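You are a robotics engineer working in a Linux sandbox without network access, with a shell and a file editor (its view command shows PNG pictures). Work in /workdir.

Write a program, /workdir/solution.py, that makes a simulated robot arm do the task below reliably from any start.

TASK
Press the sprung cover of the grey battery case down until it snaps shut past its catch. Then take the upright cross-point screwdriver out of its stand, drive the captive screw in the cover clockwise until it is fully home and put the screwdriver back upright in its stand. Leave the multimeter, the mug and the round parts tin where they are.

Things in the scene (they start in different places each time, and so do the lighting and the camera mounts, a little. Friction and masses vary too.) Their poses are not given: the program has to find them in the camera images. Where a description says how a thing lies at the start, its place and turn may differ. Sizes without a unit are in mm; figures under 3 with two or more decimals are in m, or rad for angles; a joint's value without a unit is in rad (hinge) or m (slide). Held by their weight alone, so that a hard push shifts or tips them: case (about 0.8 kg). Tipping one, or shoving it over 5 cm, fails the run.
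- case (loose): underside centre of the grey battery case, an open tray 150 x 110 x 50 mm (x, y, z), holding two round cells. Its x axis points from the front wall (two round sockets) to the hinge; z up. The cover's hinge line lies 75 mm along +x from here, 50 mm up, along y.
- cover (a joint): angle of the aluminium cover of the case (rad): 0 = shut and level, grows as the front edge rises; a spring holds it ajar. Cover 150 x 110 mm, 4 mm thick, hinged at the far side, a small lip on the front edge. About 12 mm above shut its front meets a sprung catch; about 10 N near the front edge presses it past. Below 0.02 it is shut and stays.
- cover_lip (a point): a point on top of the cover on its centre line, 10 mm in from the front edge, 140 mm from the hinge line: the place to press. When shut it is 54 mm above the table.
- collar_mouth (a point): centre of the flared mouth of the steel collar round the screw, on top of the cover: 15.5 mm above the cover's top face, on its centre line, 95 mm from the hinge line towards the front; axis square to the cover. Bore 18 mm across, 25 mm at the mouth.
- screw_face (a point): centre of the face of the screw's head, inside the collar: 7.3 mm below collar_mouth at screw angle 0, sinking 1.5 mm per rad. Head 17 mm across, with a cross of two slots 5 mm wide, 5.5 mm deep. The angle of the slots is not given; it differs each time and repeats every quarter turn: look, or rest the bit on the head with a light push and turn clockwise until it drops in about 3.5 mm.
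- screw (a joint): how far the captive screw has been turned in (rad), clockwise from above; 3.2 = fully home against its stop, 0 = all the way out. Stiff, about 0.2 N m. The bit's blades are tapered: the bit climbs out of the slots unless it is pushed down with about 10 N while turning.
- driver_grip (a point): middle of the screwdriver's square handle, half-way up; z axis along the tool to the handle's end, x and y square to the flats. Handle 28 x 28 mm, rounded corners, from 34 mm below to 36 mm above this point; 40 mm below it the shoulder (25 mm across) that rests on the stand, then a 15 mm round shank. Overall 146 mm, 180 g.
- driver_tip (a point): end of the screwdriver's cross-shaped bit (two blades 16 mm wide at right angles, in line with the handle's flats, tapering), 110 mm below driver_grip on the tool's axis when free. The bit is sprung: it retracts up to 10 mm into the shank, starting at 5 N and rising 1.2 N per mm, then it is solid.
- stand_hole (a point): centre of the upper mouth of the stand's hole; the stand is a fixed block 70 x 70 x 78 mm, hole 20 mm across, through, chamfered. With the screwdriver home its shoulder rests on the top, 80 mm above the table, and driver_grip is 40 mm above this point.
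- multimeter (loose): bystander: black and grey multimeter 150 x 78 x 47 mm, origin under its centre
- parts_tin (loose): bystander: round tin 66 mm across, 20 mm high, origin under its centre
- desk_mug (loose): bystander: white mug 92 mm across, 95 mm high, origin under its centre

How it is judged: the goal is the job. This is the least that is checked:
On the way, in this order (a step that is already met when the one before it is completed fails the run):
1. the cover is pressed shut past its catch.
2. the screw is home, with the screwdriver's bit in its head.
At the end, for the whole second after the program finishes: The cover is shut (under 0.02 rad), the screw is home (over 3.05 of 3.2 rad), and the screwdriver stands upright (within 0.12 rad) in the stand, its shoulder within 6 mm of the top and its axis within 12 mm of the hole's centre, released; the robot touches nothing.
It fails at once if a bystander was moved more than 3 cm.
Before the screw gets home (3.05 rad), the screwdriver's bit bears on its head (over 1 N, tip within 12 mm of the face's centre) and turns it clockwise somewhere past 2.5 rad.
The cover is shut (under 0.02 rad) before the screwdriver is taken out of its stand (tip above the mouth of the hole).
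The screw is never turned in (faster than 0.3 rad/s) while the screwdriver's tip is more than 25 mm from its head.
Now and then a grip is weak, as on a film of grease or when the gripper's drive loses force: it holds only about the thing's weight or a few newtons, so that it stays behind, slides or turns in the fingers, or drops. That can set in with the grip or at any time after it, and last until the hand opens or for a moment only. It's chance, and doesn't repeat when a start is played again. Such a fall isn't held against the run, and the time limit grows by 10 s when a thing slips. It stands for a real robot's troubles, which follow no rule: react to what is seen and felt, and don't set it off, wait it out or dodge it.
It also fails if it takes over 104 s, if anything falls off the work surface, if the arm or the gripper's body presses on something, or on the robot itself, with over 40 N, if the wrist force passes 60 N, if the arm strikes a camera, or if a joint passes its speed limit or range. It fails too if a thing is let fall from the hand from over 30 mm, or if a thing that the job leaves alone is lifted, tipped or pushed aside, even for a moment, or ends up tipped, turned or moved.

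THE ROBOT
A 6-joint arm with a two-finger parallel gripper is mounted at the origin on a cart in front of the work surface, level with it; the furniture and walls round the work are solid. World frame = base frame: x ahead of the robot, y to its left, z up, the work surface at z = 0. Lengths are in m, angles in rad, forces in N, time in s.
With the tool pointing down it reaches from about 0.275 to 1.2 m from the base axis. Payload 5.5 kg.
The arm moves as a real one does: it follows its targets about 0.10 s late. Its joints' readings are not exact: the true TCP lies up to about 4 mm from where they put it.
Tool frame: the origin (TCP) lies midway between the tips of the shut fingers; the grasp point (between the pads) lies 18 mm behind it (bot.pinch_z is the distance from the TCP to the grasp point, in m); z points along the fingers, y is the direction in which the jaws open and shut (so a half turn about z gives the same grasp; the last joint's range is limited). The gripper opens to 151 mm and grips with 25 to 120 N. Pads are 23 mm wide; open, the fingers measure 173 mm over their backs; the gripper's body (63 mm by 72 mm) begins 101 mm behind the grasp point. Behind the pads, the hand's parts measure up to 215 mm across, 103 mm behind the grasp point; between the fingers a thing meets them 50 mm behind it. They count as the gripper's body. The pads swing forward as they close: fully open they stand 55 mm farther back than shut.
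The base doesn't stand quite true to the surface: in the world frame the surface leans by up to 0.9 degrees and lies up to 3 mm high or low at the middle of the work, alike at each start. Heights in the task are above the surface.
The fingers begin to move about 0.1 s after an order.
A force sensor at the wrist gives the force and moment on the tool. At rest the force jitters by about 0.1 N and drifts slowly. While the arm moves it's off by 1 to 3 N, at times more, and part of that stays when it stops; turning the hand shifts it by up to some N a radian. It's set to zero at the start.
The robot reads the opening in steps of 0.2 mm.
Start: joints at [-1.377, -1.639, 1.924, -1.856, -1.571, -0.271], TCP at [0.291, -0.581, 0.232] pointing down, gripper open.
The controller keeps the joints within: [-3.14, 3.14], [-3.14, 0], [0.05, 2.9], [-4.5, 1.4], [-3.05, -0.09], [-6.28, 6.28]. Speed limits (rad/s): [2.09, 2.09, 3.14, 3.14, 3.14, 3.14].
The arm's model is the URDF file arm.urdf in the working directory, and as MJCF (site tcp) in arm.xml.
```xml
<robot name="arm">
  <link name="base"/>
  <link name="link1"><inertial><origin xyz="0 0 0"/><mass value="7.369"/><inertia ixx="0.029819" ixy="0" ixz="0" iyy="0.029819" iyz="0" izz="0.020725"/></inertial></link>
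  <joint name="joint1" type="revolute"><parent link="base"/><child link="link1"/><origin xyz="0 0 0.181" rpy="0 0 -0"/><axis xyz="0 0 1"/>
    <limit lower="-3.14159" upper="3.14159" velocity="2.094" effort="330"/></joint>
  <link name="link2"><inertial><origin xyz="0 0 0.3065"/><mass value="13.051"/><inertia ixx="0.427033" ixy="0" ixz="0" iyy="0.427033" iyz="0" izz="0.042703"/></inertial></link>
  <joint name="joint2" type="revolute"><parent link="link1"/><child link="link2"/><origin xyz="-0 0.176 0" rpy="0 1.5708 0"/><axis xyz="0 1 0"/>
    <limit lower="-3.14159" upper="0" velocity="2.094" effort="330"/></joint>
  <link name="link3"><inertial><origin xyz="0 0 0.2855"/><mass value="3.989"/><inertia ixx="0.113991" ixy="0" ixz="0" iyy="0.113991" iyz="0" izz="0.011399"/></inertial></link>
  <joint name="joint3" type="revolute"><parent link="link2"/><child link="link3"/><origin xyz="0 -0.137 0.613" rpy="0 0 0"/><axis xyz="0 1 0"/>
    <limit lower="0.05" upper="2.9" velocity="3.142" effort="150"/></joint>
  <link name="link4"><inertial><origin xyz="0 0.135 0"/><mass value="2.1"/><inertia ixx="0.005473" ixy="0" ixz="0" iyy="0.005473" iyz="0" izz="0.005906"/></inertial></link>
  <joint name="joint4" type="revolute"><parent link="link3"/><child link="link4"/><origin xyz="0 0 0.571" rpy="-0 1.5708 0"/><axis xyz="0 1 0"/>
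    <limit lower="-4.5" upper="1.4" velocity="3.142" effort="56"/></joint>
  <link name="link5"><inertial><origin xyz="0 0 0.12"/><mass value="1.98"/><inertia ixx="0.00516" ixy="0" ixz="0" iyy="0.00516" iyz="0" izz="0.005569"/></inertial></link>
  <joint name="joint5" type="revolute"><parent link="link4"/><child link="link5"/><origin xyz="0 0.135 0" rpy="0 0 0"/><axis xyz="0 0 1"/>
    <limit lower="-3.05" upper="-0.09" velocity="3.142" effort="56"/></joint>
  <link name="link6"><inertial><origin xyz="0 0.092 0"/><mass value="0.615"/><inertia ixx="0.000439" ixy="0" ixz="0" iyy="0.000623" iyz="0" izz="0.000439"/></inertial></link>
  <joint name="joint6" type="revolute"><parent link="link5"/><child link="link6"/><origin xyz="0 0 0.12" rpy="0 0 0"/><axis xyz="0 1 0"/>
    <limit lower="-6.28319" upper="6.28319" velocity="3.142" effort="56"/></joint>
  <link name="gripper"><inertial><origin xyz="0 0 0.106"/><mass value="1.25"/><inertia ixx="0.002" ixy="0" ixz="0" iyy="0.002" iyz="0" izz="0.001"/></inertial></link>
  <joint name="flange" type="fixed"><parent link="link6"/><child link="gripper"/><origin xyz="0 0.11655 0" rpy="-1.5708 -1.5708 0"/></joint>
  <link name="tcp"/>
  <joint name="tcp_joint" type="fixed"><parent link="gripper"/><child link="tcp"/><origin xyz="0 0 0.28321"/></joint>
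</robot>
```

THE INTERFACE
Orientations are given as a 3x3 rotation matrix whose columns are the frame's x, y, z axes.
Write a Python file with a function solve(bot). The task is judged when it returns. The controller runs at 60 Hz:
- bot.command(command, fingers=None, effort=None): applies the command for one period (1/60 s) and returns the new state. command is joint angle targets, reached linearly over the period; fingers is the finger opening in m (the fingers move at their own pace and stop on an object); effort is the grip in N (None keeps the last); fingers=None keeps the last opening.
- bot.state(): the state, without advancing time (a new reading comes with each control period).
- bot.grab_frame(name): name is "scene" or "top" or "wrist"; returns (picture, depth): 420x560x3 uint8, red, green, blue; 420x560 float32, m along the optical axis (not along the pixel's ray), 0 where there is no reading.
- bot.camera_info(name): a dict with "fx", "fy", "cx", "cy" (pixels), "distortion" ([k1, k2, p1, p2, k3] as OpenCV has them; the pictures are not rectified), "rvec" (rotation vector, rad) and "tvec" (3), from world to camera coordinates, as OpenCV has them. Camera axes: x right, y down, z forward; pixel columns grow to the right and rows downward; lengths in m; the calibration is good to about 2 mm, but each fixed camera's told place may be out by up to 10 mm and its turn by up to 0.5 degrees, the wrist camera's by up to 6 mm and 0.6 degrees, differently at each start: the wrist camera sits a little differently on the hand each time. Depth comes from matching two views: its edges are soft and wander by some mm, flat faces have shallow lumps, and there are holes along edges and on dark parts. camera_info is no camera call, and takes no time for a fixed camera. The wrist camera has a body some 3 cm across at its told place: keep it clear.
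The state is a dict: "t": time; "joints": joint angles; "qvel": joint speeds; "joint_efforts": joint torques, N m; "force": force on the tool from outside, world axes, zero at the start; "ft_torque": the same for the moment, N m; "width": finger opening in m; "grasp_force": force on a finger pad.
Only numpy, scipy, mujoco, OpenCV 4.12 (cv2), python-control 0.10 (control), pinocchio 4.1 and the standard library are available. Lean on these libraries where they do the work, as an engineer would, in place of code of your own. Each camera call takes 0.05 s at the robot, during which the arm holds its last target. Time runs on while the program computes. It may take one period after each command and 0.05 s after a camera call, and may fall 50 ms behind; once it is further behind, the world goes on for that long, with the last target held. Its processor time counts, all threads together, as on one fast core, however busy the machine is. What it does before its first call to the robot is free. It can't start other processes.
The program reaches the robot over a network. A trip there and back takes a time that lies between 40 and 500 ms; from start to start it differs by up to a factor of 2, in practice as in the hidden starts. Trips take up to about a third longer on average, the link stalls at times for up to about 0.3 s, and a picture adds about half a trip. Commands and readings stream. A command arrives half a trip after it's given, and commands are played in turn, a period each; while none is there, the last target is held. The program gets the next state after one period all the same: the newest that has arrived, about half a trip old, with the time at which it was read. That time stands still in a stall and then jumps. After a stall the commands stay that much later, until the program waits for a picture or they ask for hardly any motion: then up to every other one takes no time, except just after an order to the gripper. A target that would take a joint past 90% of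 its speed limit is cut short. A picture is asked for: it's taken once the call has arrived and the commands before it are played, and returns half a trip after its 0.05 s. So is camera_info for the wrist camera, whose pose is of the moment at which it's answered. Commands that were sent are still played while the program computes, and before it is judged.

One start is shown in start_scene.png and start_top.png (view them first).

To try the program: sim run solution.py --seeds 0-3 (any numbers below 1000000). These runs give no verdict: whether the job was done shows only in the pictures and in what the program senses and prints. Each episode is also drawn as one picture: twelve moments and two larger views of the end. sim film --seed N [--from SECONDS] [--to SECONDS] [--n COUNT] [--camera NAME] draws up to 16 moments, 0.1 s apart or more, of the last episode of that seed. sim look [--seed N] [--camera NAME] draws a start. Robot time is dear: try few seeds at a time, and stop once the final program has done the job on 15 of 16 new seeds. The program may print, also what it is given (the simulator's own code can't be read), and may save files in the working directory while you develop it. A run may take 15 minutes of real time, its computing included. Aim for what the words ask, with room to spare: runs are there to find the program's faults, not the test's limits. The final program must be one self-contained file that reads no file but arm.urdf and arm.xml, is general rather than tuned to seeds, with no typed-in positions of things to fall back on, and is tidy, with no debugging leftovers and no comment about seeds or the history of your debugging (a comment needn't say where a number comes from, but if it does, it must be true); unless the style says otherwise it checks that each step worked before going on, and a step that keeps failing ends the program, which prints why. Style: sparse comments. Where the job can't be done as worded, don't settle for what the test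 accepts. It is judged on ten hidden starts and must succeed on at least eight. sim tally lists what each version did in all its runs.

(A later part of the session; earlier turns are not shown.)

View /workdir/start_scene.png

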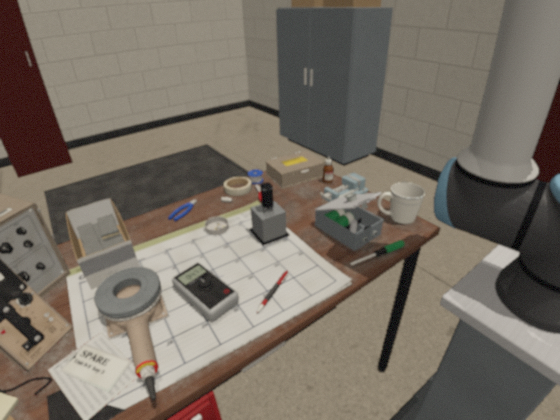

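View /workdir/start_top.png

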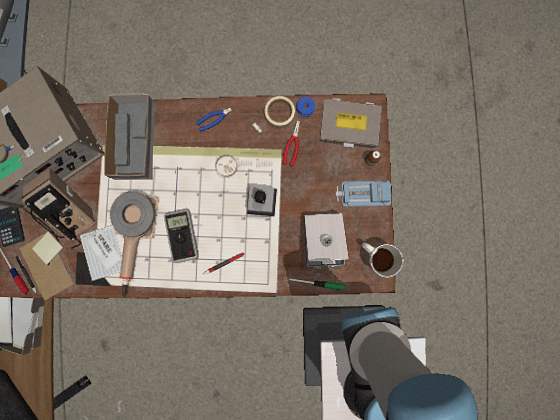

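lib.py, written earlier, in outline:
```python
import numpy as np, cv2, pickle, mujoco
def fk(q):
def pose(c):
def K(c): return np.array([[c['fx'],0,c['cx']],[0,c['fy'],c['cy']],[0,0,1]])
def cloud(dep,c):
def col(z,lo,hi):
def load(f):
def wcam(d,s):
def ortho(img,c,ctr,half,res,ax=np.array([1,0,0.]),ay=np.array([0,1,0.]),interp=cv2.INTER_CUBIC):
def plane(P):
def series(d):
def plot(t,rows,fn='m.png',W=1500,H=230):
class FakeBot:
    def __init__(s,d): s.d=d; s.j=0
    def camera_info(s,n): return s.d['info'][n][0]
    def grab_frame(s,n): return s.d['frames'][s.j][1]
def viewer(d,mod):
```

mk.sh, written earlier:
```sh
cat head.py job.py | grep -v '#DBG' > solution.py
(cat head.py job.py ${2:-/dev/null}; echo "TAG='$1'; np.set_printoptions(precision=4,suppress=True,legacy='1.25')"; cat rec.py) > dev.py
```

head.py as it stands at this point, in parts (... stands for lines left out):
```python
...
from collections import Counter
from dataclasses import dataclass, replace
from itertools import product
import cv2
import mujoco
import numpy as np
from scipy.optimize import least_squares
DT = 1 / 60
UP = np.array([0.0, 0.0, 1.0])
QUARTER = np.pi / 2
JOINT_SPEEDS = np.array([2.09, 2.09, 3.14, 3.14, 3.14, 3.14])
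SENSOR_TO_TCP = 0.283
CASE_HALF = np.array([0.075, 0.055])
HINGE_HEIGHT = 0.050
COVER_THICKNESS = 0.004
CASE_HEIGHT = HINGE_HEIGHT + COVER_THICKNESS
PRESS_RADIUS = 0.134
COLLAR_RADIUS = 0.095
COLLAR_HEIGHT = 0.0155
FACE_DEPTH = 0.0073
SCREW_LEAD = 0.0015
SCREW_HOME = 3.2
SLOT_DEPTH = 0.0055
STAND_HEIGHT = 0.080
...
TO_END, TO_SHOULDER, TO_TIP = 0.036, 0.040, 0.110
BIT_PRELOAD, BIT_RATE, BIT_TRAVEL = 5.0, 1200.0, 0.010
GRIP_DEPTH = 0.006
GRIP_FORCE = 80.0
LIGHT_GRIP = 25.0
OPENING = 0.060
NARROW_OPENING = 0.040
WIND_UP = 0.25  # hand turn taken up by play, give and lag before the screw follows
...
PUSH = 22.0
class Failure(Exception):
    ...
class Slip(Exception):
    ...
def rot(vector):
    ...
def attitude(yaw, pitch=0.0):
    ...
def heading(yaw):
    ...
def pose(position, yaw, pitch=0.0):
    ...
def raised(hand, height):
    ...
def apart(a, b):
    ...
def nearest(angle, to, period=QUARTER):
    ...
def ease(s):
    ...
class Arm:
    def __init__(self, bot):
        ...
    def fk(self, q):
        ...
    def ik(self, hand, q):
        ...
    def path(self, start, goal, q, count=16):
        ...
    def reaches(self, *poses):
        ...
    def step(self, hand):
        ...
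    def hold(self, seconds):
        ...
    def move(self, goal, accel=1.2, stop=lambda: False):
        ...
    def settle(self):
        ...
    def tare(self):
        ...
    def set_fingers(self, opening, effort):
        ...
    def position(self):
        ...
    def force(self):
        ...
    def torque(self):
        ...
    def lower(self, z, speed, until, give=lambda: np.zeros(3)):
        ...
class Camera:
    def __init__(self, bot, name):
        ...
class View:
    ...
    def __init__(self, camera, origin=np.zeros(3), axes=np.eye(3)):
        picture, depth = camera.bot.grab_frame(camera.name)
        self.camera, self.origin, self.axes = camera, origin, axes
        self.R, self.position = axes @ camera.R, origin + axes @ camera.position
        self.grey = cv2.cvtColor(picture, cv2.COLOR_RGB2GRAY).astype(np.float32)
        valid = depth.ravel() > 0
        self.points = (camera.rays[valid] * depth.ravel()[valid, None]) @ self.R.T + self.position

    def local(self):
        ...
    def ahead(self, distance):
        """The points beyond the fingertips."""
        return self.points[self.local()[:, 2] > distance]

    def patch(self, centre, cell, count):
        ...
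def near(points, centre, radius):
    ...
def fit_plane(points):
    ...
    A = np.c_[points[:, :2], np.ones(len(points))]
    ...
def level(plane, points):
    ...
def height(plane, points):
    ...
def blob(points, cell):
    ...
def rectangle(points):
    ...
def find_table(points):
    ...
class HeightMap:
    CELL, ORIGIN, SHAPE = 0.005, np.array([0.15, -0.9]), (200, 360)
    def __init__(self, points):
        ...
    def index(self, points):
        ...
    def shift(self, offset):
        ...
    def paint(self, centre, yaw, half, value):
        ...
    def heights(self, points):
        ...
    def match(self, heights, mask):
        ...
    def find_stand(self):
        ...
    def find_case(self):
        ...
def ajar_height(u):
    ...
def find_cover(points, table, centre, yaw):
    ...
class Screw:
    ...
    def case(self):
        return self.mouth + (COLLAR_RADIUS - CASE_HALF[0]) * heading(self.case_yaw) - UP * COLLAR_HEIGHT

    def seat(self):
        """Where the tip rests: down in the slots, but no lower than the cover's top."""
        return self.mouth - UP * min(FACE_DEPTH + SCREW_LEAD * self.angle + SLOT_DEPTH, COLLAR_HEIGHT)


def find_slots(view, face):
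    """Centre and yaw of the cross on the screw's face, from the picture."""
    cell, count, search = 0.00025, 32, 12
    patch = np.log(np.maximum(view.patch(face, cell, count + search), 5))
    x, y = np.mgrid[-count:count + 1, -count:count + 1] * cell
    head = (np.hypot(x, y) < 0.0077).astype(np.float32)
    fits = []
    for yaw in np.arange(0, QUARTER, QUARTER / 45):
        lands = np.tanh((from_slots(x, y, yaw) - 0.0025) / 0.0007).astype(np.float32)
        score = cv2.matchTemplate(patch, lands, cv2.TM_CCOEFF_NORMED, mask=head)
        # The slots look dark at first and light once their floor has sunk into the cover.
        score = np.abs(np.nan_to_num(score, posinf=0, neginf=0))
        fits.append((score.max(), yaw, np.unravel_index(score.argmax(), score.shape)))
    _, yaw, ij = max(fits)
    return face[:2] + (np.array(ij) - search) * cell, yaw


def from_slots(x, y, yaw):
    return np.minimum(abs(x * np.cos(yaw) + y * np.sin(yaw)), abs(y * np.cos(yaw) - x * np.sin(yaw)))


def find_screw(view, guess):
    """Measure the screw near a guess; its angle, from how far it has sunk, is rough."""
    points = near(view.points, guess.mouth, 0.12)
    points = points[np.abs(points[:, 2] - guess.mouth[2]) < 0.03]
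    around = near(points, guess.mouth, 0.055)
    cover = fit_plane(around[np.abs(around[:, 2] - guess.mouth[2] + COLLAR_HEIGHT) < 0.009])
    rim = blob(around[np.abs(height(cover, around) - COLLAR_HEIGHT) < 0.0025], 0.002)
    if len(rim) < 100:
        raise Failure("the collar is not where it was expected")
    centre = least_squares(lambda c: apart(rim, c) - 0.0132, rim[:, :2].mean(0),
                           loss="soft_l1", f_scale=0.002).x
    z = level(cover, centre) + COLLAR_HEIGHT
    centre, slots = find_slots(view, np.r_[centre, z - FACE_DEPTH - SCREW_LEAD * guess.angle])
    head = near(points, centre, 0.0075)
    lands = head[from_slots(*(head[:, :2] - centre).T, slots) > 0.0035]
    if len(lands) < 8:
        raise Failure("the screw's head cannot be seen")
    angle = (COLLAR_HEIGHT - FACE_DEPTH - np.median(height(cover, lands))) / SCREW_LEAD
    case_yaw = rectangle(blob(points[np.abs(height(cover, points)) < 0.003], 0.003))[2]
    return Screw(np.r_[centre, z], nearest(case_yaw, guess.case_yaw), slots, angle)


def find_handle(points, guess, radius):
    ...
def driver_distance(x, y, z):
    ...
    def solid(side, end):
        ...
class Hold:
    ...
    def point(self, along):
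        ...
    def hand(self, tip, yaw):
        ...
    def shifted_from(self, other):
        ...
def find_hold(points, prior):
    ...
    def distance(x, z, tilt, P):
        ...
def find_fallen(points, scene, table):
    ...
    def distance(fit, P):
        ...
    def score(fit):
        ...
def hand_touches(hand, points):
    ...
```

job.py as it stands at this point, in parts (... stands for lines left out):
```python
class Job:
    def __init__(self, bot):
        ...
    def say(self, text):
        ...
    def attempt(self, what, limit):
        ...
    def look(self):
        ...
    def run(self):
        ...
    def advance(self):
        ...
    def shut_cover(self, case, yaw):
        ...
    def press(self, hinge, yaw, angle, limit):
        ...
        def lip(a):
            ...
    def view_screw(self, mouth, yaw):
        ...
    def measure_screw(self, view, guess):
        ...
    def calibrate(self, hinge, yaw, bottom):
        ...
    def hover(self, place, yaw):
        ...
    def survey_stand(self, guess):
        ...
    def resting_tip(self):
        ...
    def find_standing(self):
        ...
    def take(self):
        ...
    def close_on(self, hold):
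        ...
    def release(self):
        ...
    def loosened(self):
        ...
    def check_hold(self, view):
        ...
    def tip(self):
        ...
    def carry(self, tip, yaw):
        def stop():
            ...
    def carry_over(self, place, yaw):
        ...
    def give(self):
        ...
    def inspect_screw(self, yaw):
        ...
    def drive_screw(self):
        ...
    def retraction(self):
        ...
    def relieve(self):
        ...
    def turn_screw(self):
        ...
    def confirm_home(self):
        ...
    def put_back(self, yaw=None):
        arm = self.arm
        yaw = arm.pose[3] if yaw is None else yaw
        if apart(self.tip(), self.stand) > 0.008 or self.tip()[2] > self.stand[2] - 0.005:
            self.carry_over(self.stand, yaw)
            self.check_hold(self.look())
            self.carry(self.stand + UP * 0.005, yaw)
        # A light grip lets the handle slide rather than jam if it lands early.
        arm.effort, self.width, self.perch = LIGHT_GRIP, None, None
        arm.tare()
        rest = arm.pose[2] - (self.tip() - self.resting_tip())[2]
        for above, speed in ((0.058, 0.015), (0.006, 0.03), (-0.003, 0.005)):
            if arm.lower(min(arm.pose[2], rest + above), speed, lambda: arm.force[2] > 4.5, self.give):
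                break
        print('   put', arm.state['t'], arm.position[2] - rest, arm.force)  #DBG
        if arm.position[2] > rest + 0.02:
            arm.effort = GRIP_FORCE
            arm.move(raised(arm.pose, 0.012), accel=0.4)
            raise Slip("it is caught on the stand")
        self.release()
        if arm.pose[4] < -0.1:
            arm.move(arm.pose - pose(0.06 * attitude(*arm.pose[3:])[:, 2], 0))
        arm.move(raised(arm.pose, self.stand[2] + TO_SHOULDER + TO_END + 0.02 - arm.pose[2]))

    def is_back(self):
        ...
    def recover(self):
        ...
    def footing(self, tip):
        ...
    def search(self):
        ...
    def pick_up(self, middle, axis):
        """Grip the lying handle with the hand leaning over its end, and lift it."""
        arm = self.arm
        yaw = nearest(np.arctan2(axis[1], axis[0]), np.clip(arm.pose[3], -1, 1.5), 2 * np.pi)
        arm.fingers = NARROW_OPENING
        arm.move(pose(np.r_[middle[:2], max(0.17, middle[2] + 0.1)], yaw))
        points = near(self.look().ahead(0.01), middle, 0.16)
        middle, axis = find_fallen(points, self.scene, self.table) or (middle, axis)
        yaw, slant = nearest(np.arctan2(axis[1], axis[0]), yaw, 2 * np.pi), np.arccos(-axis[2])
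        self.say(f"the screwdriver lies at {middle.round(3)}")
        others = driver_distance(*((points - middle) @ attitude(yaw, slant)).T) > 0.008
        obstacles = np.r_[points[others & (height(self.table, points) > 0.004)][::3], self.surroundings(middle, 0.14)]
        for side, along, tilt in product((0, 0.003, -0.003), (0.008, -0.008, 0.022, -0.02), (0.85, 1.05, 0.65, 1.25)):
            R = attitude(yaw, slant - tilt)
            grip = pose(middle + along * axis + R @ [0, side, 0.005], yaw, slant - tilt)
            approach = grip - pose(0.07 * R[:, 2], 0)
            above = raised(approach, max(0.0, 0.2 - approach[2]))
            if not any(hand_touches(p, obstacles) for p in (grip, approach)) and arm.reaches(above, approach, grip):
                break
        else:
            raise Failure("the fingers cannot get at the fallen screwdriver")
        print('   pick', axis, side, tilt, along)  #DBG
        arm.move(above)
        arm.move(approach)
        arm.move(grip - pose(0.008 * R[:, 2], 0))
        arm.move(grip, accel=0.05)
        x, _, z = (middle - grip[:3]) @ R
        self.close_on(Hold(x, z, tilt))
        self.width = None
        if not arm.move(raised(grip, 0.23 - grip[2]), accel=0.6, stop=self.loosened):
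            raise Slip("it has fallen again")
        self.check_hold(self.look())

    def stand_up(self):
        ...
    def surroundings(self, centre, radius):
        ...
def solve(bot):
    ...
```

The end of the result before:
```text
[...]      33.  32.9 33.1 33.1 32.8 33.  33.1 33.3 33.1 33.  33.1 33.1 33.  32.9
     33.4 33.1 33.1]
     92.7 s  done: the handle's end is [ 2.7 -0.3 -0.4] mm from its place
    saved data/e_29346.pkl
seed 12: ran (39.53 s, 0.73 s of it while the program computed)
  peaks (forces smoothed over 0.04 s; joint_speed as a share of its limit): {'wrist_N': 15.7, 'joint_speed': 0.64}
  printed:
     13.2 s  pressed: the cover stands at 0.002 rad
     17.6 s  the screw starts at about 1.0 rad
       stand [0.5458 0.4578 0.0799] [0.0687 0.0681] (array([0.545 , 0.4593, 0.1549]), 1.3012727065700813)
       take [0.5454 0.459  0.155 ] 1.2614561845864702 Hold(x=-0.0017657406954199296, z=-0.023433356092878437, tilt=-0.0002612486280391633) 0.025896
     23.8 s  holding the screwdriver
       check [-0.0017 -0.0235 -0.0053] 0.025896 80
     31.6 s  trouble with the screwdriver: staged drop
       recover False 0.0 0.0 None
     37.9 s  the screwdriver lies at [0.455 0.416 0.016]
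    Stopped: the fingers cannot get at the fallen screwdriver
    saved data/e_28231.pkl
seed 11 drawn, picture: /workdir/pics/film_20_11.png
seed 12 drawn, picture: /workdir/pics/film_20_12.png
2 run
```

```bash
cd /workdir; python3 -c "
from lib import load,viewer,fk,col,cloud,wcam
import head,glob
from head import *
d=load('data/e_28231.pkl');T=[]
for n,(im,dep),s,k in d['frames'][-2:]: T.append(im[...,::-1])
rows=[np.hstack(T+[np.zeros((420,480,3),np.uint8)])];T=[]
for f in ['data/e_29346.pkl']+sorted(glob.glob('data/d_*.pkl'))+glob.glob('data/b_*.pkl'):
  d=load(f);V=viewer(d,head)
  p,R=fk(d['frames'][4][2]['joints']); g=Screw(p-UP*.035+R[:,0]*.04,np.arctan2(R[1,0],R[0,0]),0,3.2)
  js=[j for j,fr in enumerate(d['frames']) if j>4 and 0.02<apart(fk(fr[2]['joints'])[0],g.mouth)<0.05]
  v=V(js[-1]); s=find_screw(v,g); P=v.patch(s.mouth-UP*.012,.0001,199); P=cv2.cvtColor(cv2.normalize(P,None,0,255,cv2.NORM_MINMAX).astype(np.uint8),8)
  for k in range(4): a=s.slots+k*QUARTER; cv2.line(P,(199,199),(int(199+80*np.sin(a)),int(199+80*np.cos(a))),(0,0,255))
  T.append(cv2.resize(P,(400,400))); print(f,s)
cv2.imwrite('m.png',np.vstack(rows+[np.hstack(T[:4]),np.hstack(T[4:8])]))"
```

View /workdir/m.png

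```text
data/e_29346.pkl Screw(mouth=array([0.4437, 0.1632, 0.0694]), case_yaw=np.float64(-3.1344569886075617), slots=np.float64(0.5934119456780721), angle=np.float64(0.6011942131008488))
data/d_27231.pkl Screw(mouth=array([0.523 , 0.1954, 0.0758]), case_yaw=np.float64(3.00751154745201), slots=np.float64(0.8726646259971648), angle=np.float64(2.79453472836295))
data/d_27870.pkl Screw(mouth=array([0.4744, 0.1805, 0.0736]), case_yaw=np.float64(-3.0669473857715315), slots=np.float64(0.03490658503988659), angle=np.float64(3.4467972454901714))
data/d_29373.pkl Screw(mouth=array([0.5252, 0.1969, 0.0685]), case_yaw=np.float64(2.900481233770597), slots=np.float64(0.767944870877505), angle=np.float64(3.553532269962312))
data/d_29946.pkl Screw(mouth=array([0.5645, 0.1819, 0.0746]), case_yaw=np.float64(2.7928714162359833), slots=np.float64(1.2217304763960306), angle=np.float64(3.078089137980175))
data/d_31118.pkl Screw(mouth=array([0.5305, 0.2066, 0.0728]), case_yaw=np.float64(3.0147233876839445), slots=np.float64(0.6283185307179586), angle=np.float64(2.9886211016648585))
data/b_30854.pkl Screw(mouth=array([0.4575, 0.1522, 0.0692]), case_yaw=np.float64(-2.645040875443312), slots=np.float64(0.20943951023931956), angle=np.float64(3.024150085833149))
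data/b_30616.pkl Screw(mouth=array([0.483 , 0.1974, 0.0674]), case_yaw=np.float64(-3.0878457934118715), slots=np.float64(0.9773843811168246), angle=np.float64(3.025593465721265))
```

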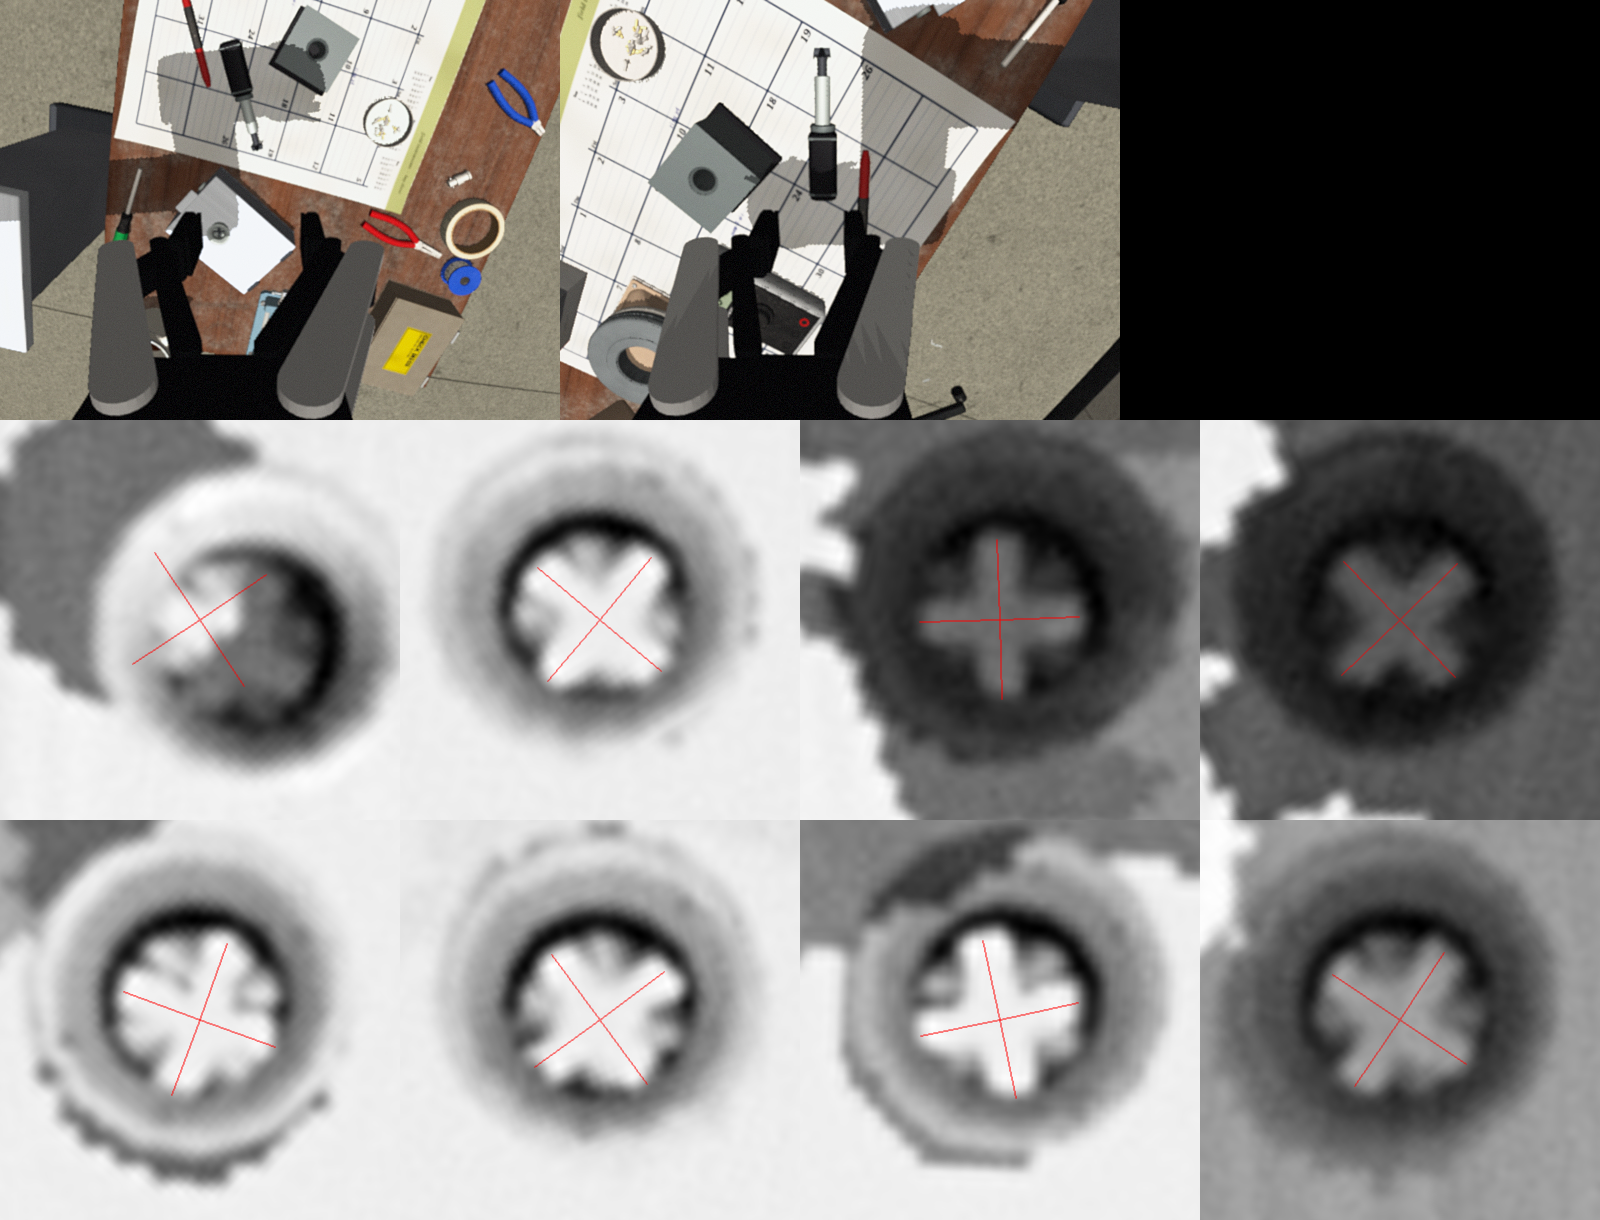

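```bash
cd /workdir; python3 - <<'E'
s=open('head.py').read()
a=s.index("def find_slots("); b=s.index("def from_slots(")
s=s[:a]+'''def find_slots(view, face, head):
    """Centre and yaw of the cross on the screw's face, from the picture and the head's depth points."""
    cell, count, search = 0.00025, 32, 6
    patch = np.log(np.maximum(view.patch(face, cell, count + search), 5))
    x, y = np.mgrid[-count:count + 1, -count:count + 1] * cell
    disc = (np.hypot(x, y) < 0.0077).astype(np.float32)

    def lands(x, y, yaw):
        return np.tanh((from_slots(x, y, yaw) - 0.0025) / 0.0007).astype(np.float32)

    fits = []
    for yaw in np.arange(0, QUARTER, QUARTER / 45):
        match = cv2.matchTemplate(patch, lands(x, y, yaw), cv2.TM_CCOEFF_NORMED, mask=disc)
        # The slots look dark at first and light once their floor has sunk into the cover.
        match = np.abs(np.nan_to_num(match, posinf=0, neginf=0))
        relief = np.corrcoef(lands(*(head - face)[:, :2].T, yaw), head[:, 2])[0, 1]
        fits.append((match.max() + 0.5 * relief, match.max(), yaw, np.unravel_index(match.argmax(), match.shape)))
    _, match, yaw, ij = max(fits)
    print('   slots', round(match, 2), np.array(ij) - search, end='')  #DBG
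    return face[:2] + (match > 0.6) * (np.array(ij) - search) * cell, yaw


'''+s[b:]
s=s.replace('''    centre, slots = find_slots(view, np.r_[centre, z - FACE_DEPTH - SCREW_LEAD * guess.angle])
    head = near(points, centre, 0.0075)
    lands = head[from_slots(*(head[:, :2] - centre).T, slots) > 0.0035]
    if len(lands) < 8:
        raise Failure("the screw's head cannot be seen")
''','''    head = near(points, centre, 0.0075)
    if len(head) < 80:
        raise Failure("the screw's head cannot be seen")
    centre, slots = find_slots(view, np.r_[centre, z - FACE_DEPTH - SCREW_LEAD * guess.angle], head)
    lands = head[from_slots(*(head[:, :2] - centre).T, slots) > 0.0035]
    if len(lands) < 5:
        raise Failure("the screw's face cannot be seen")
''')
open('head.py','w').write(s)
E
python3 -c "
from lib import load,viewer,fk
import head,glob
from head import *
for f in sorted(glob.glob('data/[bcde]_*.pkl')):
  d=load(f);V=viewer(d,head); print(f)
  p,R=fk(d['frames'][4][2]['joints']); g=Screw(p-UP*.035+R[:,0]*.04,np.arctan2(R[1,0],R[0,0])+np.pi,0,1.)
  for j,fr in enumerate(d['frames']):
    p,R=fk(fr[2]['joints'])
    if j>2 and 0.02<apart(p,g.mouth)<0.05:
      g.angle=3.2 if fr[2]['t']>40 else 1.3
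      try: s=find_screw(V(j),g)
      except Failure as e: print(e); continue
      print(' t %.0f: %.2f tw %.2f cy %.2f'%(fr[2]['t'],s.angle,(s.case_yaw-s.slots)%QUARTER,s.case_yaw%(2*np.pi)))
"
cat > offl.py <<'E'
from lib import load,viewer,fk,FakeBot
import head,sys
from head import *
head.print=lambda *a,**k:None
d=load('data/e_28231.pkl');V=viewer(d,head); b=FakeBot(d); ov=View(Camera(b,'top')).points; sc=HeightMap(ov)
stand=np.array([0.5458,0.4578,0.0799]); sc.shift(stand[:2]-sc.find_stand()[1]); sc.paint(stand,0,.03,.08)
v=V(-1); P=near(v.ahead(.01),[.455,.416],.16); table=find_table(P); m,ax=find_fallen(P,sc,table); print(m,ax)
yaw,slant=np.arctan2(ax[1],ax[0]),np.arccos(-ax[2])
others = driver_distance(*((P - m) @ attitude(yaw, slant)).T) > 0.008
O=P[others&(height(table,P)>.004)][::3]; Q=near(ov,m,.5); Q=Q[(abs(Q[:,2]-.12)<.1)&(apart(Q,m)>.14)]
boxes = (((0, 0, -0.016), (0.012, 0.032, 0.011)), ((0, 0, -0.038), (0.013, 0.042, 0.012)),((0, 0, -0.08), (0.022, 0.053, 0.03)), ((0, 0, -0.2), (0.04, 0.046, 0.09)),((0, 0, -0.38), (0.07, 0.07, 0.1)), ((0.098, 0.016, -0.223), (0.03, 0.03, 0.03)))
class B:
    def state(s): return d['frames'][-1][2]
arm=Arm(B()); arm.pose[3]=arm.q[0]-arm.q[5]; yaw=nearest(yaw,arm.pose[3],2*np.pi)
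for along,tilt in product((0.008, -0.008, 0.022, -0.02), (0.85, 1.05, 0.65, 1.25)):
    R=attitude(yaw,slant-tilt); g=pose(m+along*ax+R@[0,0,.005],yaw,slant-tilt); ap=g-pose(.07*R[:,2],0)
    print(along,tilt,[[int((abs((X-p[:3])@R-c)<h).all(1).sum()) for c,h in boxes] for p in (g,ap) for X in (O,Q)],arm.reaches(raised(ap,.2-ap[2]),ap,g))
E
python3 offl.py
```

```text
data/b_30616.pkl
   slots 0.89 [ 2 -2] t 12: 1.66 tw 0.60 cy 0.08
   slots 0.91 [-2  0] t 15: 1.51 tw 0.63 cy 0.07
   slots 0.9 [-2  2] t 24: 1.52 tw 0.61 cy 0.09
   slots 0.87 [ 2 -1] t 41: 3.06 tw 0.65 cy 0.05
data/b_30854.pkl
   slots 0.86 [ 2 -1] t 12: 1.76 tw 0.23 cy 0.61
   slots 0.89 [-3 -1] t 16: 1.82 tw 0.27 cy 0.61
   slots 0.86 [1 2] t 26: 1.75 tw 0.27 cy 0.61
   slots 0.84 [1 2] t 38: 1.72 tw 0.41 cy 0.55
   slots 0.86 [3 2] t 39: 1.81 tw 0.41 cy 0.55
   slots 0.88 [ 2 -1] t 56: 3.02 tw 0.29 cy 0.50
data/c_30616.pkl
   slots 0.89 [ 1 -2] t 12: 1.69 tw 0.64 cy 0.08
   slots 0.9 [-2  1] t 15: 1.56 tw 0.61 cy 0.08
   slots 0.8 [-4  0] t 24: 1.70 tw 0.70 cy 0.10
   slots 0.88 [ 2 -1] t 42: 3.05 tw 0.63 cy 0.07
data/d_27231.pkl
   slots 0.88 [ 1 -1] t 14: 1.71 tw 0.53 cy 6.19
   slots 0.88 [-1  2] t 17: 1.86 tw 0.53 cy 6.18
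   slots 0.9 [-1  3] t 26: 1.87 tw 0.50 cy 6.19
   slots 0.8 [ 1 -1] t 45: 2.78 tw 0.56 cy 6.15
data/d_27870.pkl
   slots 0.92 [ 1 -1] t 13: 1.93 tw 1.49 cy 0.16
   slots 0.9 [-2  1] t 16: 1.51 tw 1.49 cy 0.17
   slots 0.92 [2 0] t 26: 2.15 tw 1.49 cy 0.17
   slots 0.93 [-1 -2] t 45: 3.45 tw 0.04 cy 0.07
data/d_29373.pkl
   slots 0.85 [ 0 -2] t 13: 1.63 tw 0.30 cy 6.10
   slots 0.91 [-3  1] t 16: 1.68 tw 0.27 cy 6.07
   slots 0.88 [-1  2] t 26: 1.98 tw 0.29 cy 6.09
   slots 0.94 [-1 -2] t 46: 3.39 tw 0.56 cy 6.04
data/d_29946.pkl
   slots 0.9 [ 1 -1] t 14: 1.60 tw 1.26 cy 5.94
   slots 0.89 [-1  0] t 17: 1.47 tw 1.25 cy 5.93
   slots 0.89 [1 2] t 27: 1.72 tw 1.25 cy 5.93
   slots 0.71 [ 2 -1] t 47: 3.06 tw 0.00 cy 5.93
data/d_31118.pkl
   slots 0.85 [ 1 -2] t 13: 1.32 tw 0.63 cy 6.21
   slots 0.91 [-2  1] t 17: 1.68 tw 0.62 cy 6.21
   slots 0.75 [0 3] t 27: 1.52 tw 0.67 cy 6.22
   slots 0.79 [-1  3] t 35: 1.99 tw 0.63 cy 6.21
   slots 0.74 [ 1 -3] t 54: 2.99 tw 0.82 cy 6.16
data/e_28231.pkl
   slots 0.87 [ 0 -2] t 14: 1.10 tw 0.80 cy 5.72
   slots 0.89 [-1  1] t 18: 1.03 tw 0.80 cy 5.72
data/e_29346.pkl
   slots 0.79 [0 1] t 12: 0.98 tw 1.20 cy 0.08
   slots 0.82 [2 2] t 16: 0.72 tw 1.22 cy 0.07
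   slots 0.8 [ 2 -3] t 57: 0.62 tw 1.19 cy 0.07
   slots 0.26 [-3 -6] t 76: 3.20 tw 0.43 cy 0.01
[0.4584 0.4143 0.021 ] [ 0.4209 -0.9071 -0.003 ]
0.008 0.85 [[0, 0, 10, 9, 0, 0], [0, 0, 0, 0, 0, 0], [2, 1, 2, 0, 0, 0], [0, 0, 0, 0, 0, 0]] True
0.008 1.05 [[0, 0, 7, 12, 0, 0], [0, 0, 0, 0, 0, 0], [0, 1, 4, 0, 0, 0], [0, 0, 0, 0, 0, 0]] True
0.008 0.65 [[0, 0, 14, 5, 0, 0], [0, 0, 0, 0, 0, 0], [1, 1, 3, 1, 0, 0], [0, 0, 0, 0, 0, 0]] True
0.008 1.25 [[0, 0, 17, 23, 0, 0], [0, 0, 0, 0, 0, 0], [0, 1, 11, 0, 0, 0], [0, 0, 0, 0, 0, 0]] True
-0.008 0.85 [[0, 4, 6, 6, 0, 0], [0, 0, 0, 0, 0, 0], [2, 1, 4, 0, 0, 0], [0, 0, 0, 0, 0, 0]] True
-0.008 1.05 [[0, 2, 6, 10, 0, 0], [0, 0, 0, 0, 0, 0], [2, 1, 1, 0, 0, 0], [0, 0, 0, 0, 0, 0]] True
-0.008 0.65 [[0, 7, 8, 6, 0, 0], [0, 0, 0, 0, 0, 0], [1, 0, 4, 0, 0, 0], [0, 0, 0, 0, 0, 0]] True
-0.008 1.25 [[0, 0, 6, 14, 0, 0], [0, 0, 0, 0, 0, 0], [0, 2, 7, 0, 0, 0], [0, 0, 0, 0, 0, 0]] True
0.022 0.85 [[0, 0, 11, 13, 0, 0], [0, 0, 0, 0, 0, 0], [0, 2, 1, 3, 0, 0], [0, 0, 0, 0, 0, 0]] True
0.022 1.05 [[0, 0, 19, 18, 0, 0], [0, 0, 0, 0, 0, 0], [0, 0, 10, 1, 0, 0], [0, 0, 0, 0, 0, 0]] True
0.022 0.65 [[0, 0, 7, 10, 0, 0], [0, 0, 0, 0, 0, 0], [0, 4, 1, 4, 0, 0], [0, 0, 0, 0, 0, 0]] True
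0.022 1.25 [[0, 0, 17, 23, 0, 0], [0, 0, 0, 0, 0, 0], [0, 0, 17, 0, 0, 0], [0, 0, 0, 0, 0, 0]] True
-0.02 0.85 [[0, 7, 9, 6, 0, 0], [0, 0, 0, 0, 0, 0], [1, 0, 3, 0, 0, 0], [0, 0, 0, 0, 0, 0]] True
-0.02 1.05 [[0, 5, 5, 7, 0, 0], [0, 0, 0, 0, 0, 0], [1, 0, 2, 0, 0, 0], [0, 0, 0, 0, 0, 0]] True
-0.02 0.65 [[0, 7, 9, 6, 0, 0], [0, 0, 0, 0, 0, 0], [0, 0, 3, 0, 0, 0], [0, 0, 0, 0, 0, 0]] True
-0.02 1.25 [[0, 4, 8, 10, 0, 0], [0, 0, 0, 0, 0, 0], [1, 1, 4, 0, 0, 0], [0, 0, 0, 0, 0, 0]] True
```

```bash
cd /workdir; python3 - <<'E'
s=open('head.py').read()
s=s.replace('''        valid = depth.ravel() > 0
        self.points = (camera.rays[valid] * depth.ravel()[valid, None]) @ self.R.T + self.position
''','''        self.valid = depth > 0
        self.points = (camera.rays[self.valid.ravel()] * depth[self.valid][:, None]) @ self.R.T + self.position
''')
s=s.replace('''        """The points beyond the fingertips."""
        return self.points[self.local()[:, 2] > distance]
''','''        """The points beyond the fingertips, without the stray ones along the hand's outline."""
        hand = np.zeros(self.valid.shape, np.uint8)
        hand[self.valid] = self.local()[:, 2] < distance
        return self.points[cv2.dilate(hand, np.ones((13, 13)))[self.valid] == 0]
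''')
open('head.py','w').write(s)
s=open('job.py').read()
a=s.index("        rest = arm.pose[2] - (self.tip() - self.resting_tip())[2]"); b=s.index("            arm.effort = GRIP_FORCE\n")
s=s[:a]+'''
        def descend(gap, speed):
            z = arm.pose[2] - max(0.0, (self.tip() - self.resting_tip())[2] - gap)
            return not arm.lower(z, speed, lambda: arm.force[2] > 4.5, self.give)

        if descend(0.058, 0.015) and descend(0.025, 0.03):
            self.check_hold(self.look())
            if descend(0.004, 0.018):
                descend(-0.003, 0.004)
        gap = (self.tip() - self.resting_tip())[2] + arm.position[2] - arm.pose[2]
        print('   put', arm.state['t'], gap, arm.force)  #DBG
        if gap > 0.02:
'''+s[b:]
s=s.replace('''        for side, along, tilt in product((0, 0.003, -0.003), (0.008, -0.008, 0.022, -0.02), (0.85, 1.05, 0.65, 1.25)):
            R = attitude(yaw, slant - tilt)
            grip = pose(middle + along * axis + R @ [0, side, 0.005], yaw, slant - tilt)
''','''        for skew, along, tilt in product((0, 0.12, -0.12, 0.24, -0.24), (0.008, -0.008, 0.022, -0.02), (0.85, 1.05, 0.65, 1.25)):
            R = attitude(yaw + skew, slant - tilt)
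            grip = pose(middle + along * axis + 0.005 * R[:, 2], yaw + skew, slant - tilt)
''').replace("print('   pick', axis, side,","print('   pick', axis, skew,")
open('job.py','w').write(s)
s=open('inj3.py').read()
open('inj3.py','w').write(s[:s.index("_rel=")])
E
python3 offl.py; sed -i "s/np.array(ij) - search, end='')/np.array(ij) - search)/" head.py; sh mk.sh e inj3.py; sim run dev.py --seeds 12 | grep -v -e calib | cut -c1-200
```

```text
[0.4582 0.4142 0.0208] [ 0.43   -0.9028  0.0008]
0.008 0.85 [[0, 0, 0, 0, 0, 0], [0, 0, 0, 0, 0, 0], [0, 0, 0, 0, 0, 0], [0, 0, 0, 0, 0, 0]] True
0.008 1.05 [[0, 0, 1, 0, 0, 0], [0, 0, 0, 0, 0, 0], [0, 0, 0, 0, 0, 0], [0, 0, 0, 0, 0, 0]] True
0.008 0.65 [[0, 0, 0, 0, 0, 0], [0, 0, 0, 0, 0, 0], [0, 0, 0, 0, 0, 0], [0, 0, 0, 0, 0, 0]] True
0.008 1.25 [[0, 0, 11, 0, 0, 0], [0, 0, 0, 0, 0, 0], [0, 0, 0, 0, 0, 0], [0, 0, 0, 0, 0, 0]] True
-0.008 0.85 [[0, 0, 0, 0, 0, 0], [0, 0, 0, 0, 0, 0], [0, 0, 0, 0, 0, 0], [0, 0, 0, 0, 0, 0]] True
-0.008 1.05 [[0, 0, 0, 0, 0, 0], [0, 0, 0, 0, 0, 0], [0, 0, 0, 0, 0, 0], [0, 0, 0, 0, 0, 0]] True
-0.008 0.65 [[0, 0, 0, 0, 0, 0], [0, 0, 0, 0, 0, 0], [0, 0, 0, 0, 0, 0], [0, 0, 0, 0, 0, 0]] True
-0.008 1.25 [[0, 0, 0, 0, 0, 0], [0, 0, 0, 0, 0, 0], [0, 0, 0, 0, 0, 0], [0, 0, 0, 0, 0, 0]] True
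0.022 0.85 [[0, 0, 7, 0, 0, 0], [0, 0, 0, 0, 0, 0], [0, 0, 0, 0, 0, 0], [0, 0, 0, 0, 0, 0]] True
0.022 1.05 [[0, 0, 13, 0, 0, 0], [0, 0, 0, 0, 0, 0], [0, 0, 0, 0, 0, 0], [0, 0, 0, 0, 0, 0]] True
0.022 0.65 [[0, 0, 0, 0, 0, 0], [0, 0, 0, 0, 0, 0], [0, 0, 0, 0, 0, 0], [0, 0, 0, 0, 0, 0]] True
0.022 1.25 [[0, 0, 13, 0, 0, 0], [0, 0, 0, 0, 0, 0], [0, 0, 0, 0, 0, 0], [0, 0, 0, 0, 0, 0]] True
-0.02 0.85 [[0, 0, 0, 0, 0, 0], [0, 0, 0, 0, 0, 0], [0, 0, 0, 0, 0, 0], [0, 0, 0, 0, 0, 0]] True
-0.02 1.05 [[0, 0, 0, 0, 0, 0], [0, 0, 0, 0, 0, 0], [0, 0, 0, 0, 0, 0], [0, 0, 0, 0, 0, 0]] True
-0.02 0.65 [[0, 0, 0, 0, 0, 0], [0, 0, 0, 0, 0, 0], [0, 0, 0, 0, 0, 0], [0, 0, 0, 0, 0, 0]] True
-0.02 1.25 [[0, 0, 0, 0, 0, 0], [0, 0, 0, 0, 0, 0], [0, 0, 0, 0, 0, 0], [0, 0, 0, 0, 0, 0]] True
seed 12: stopped at 41.56 s: the force at the wrist passed 60 N (41.56 s, 0.69 s of it while the program computed)
  peaks (forces smoothed over 0.04 s; joint_speed as a share of its limit): {'wrist_N': 63.99, 'joint_speed': 0.64}
  printed:
     13.3 s  pressed: the cover stands at 0.003 rad
       slots 0.86 [ 0 -1]
       slots 0.9 [-1  1]
     17.7 s  the screw starts at about 1.0 rad
       stand [0.5455 0.4577 0.0797] [0.0687 0.0676] (array([0.5452, 0.459 , 0.1549]), 1.3413526151855013)
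       take [0.5453 0.4591 0.1549] 1.2861134610131324 Hold(x=-0.0016910399552047945, z=-0.023665920689061856, tilt=0.000891493755321838) 0.025896
     23.8 s  holding the screwdriver
       check [-0.0017 -0.0236 -0.0047] 0.025896 80
     31.7 s  trouble with the screwdriver: staged drop
       recover False 0.0 0.0 None
     38.3 s  the screwdriver lies at [0.443 0.404 0.016]
       pick [ 0.094  -0.9956 -0.0028] 0 1.25 0.008
seed 12 drawn, picture: /workdir/pics/film_21_12.png
1 run
```

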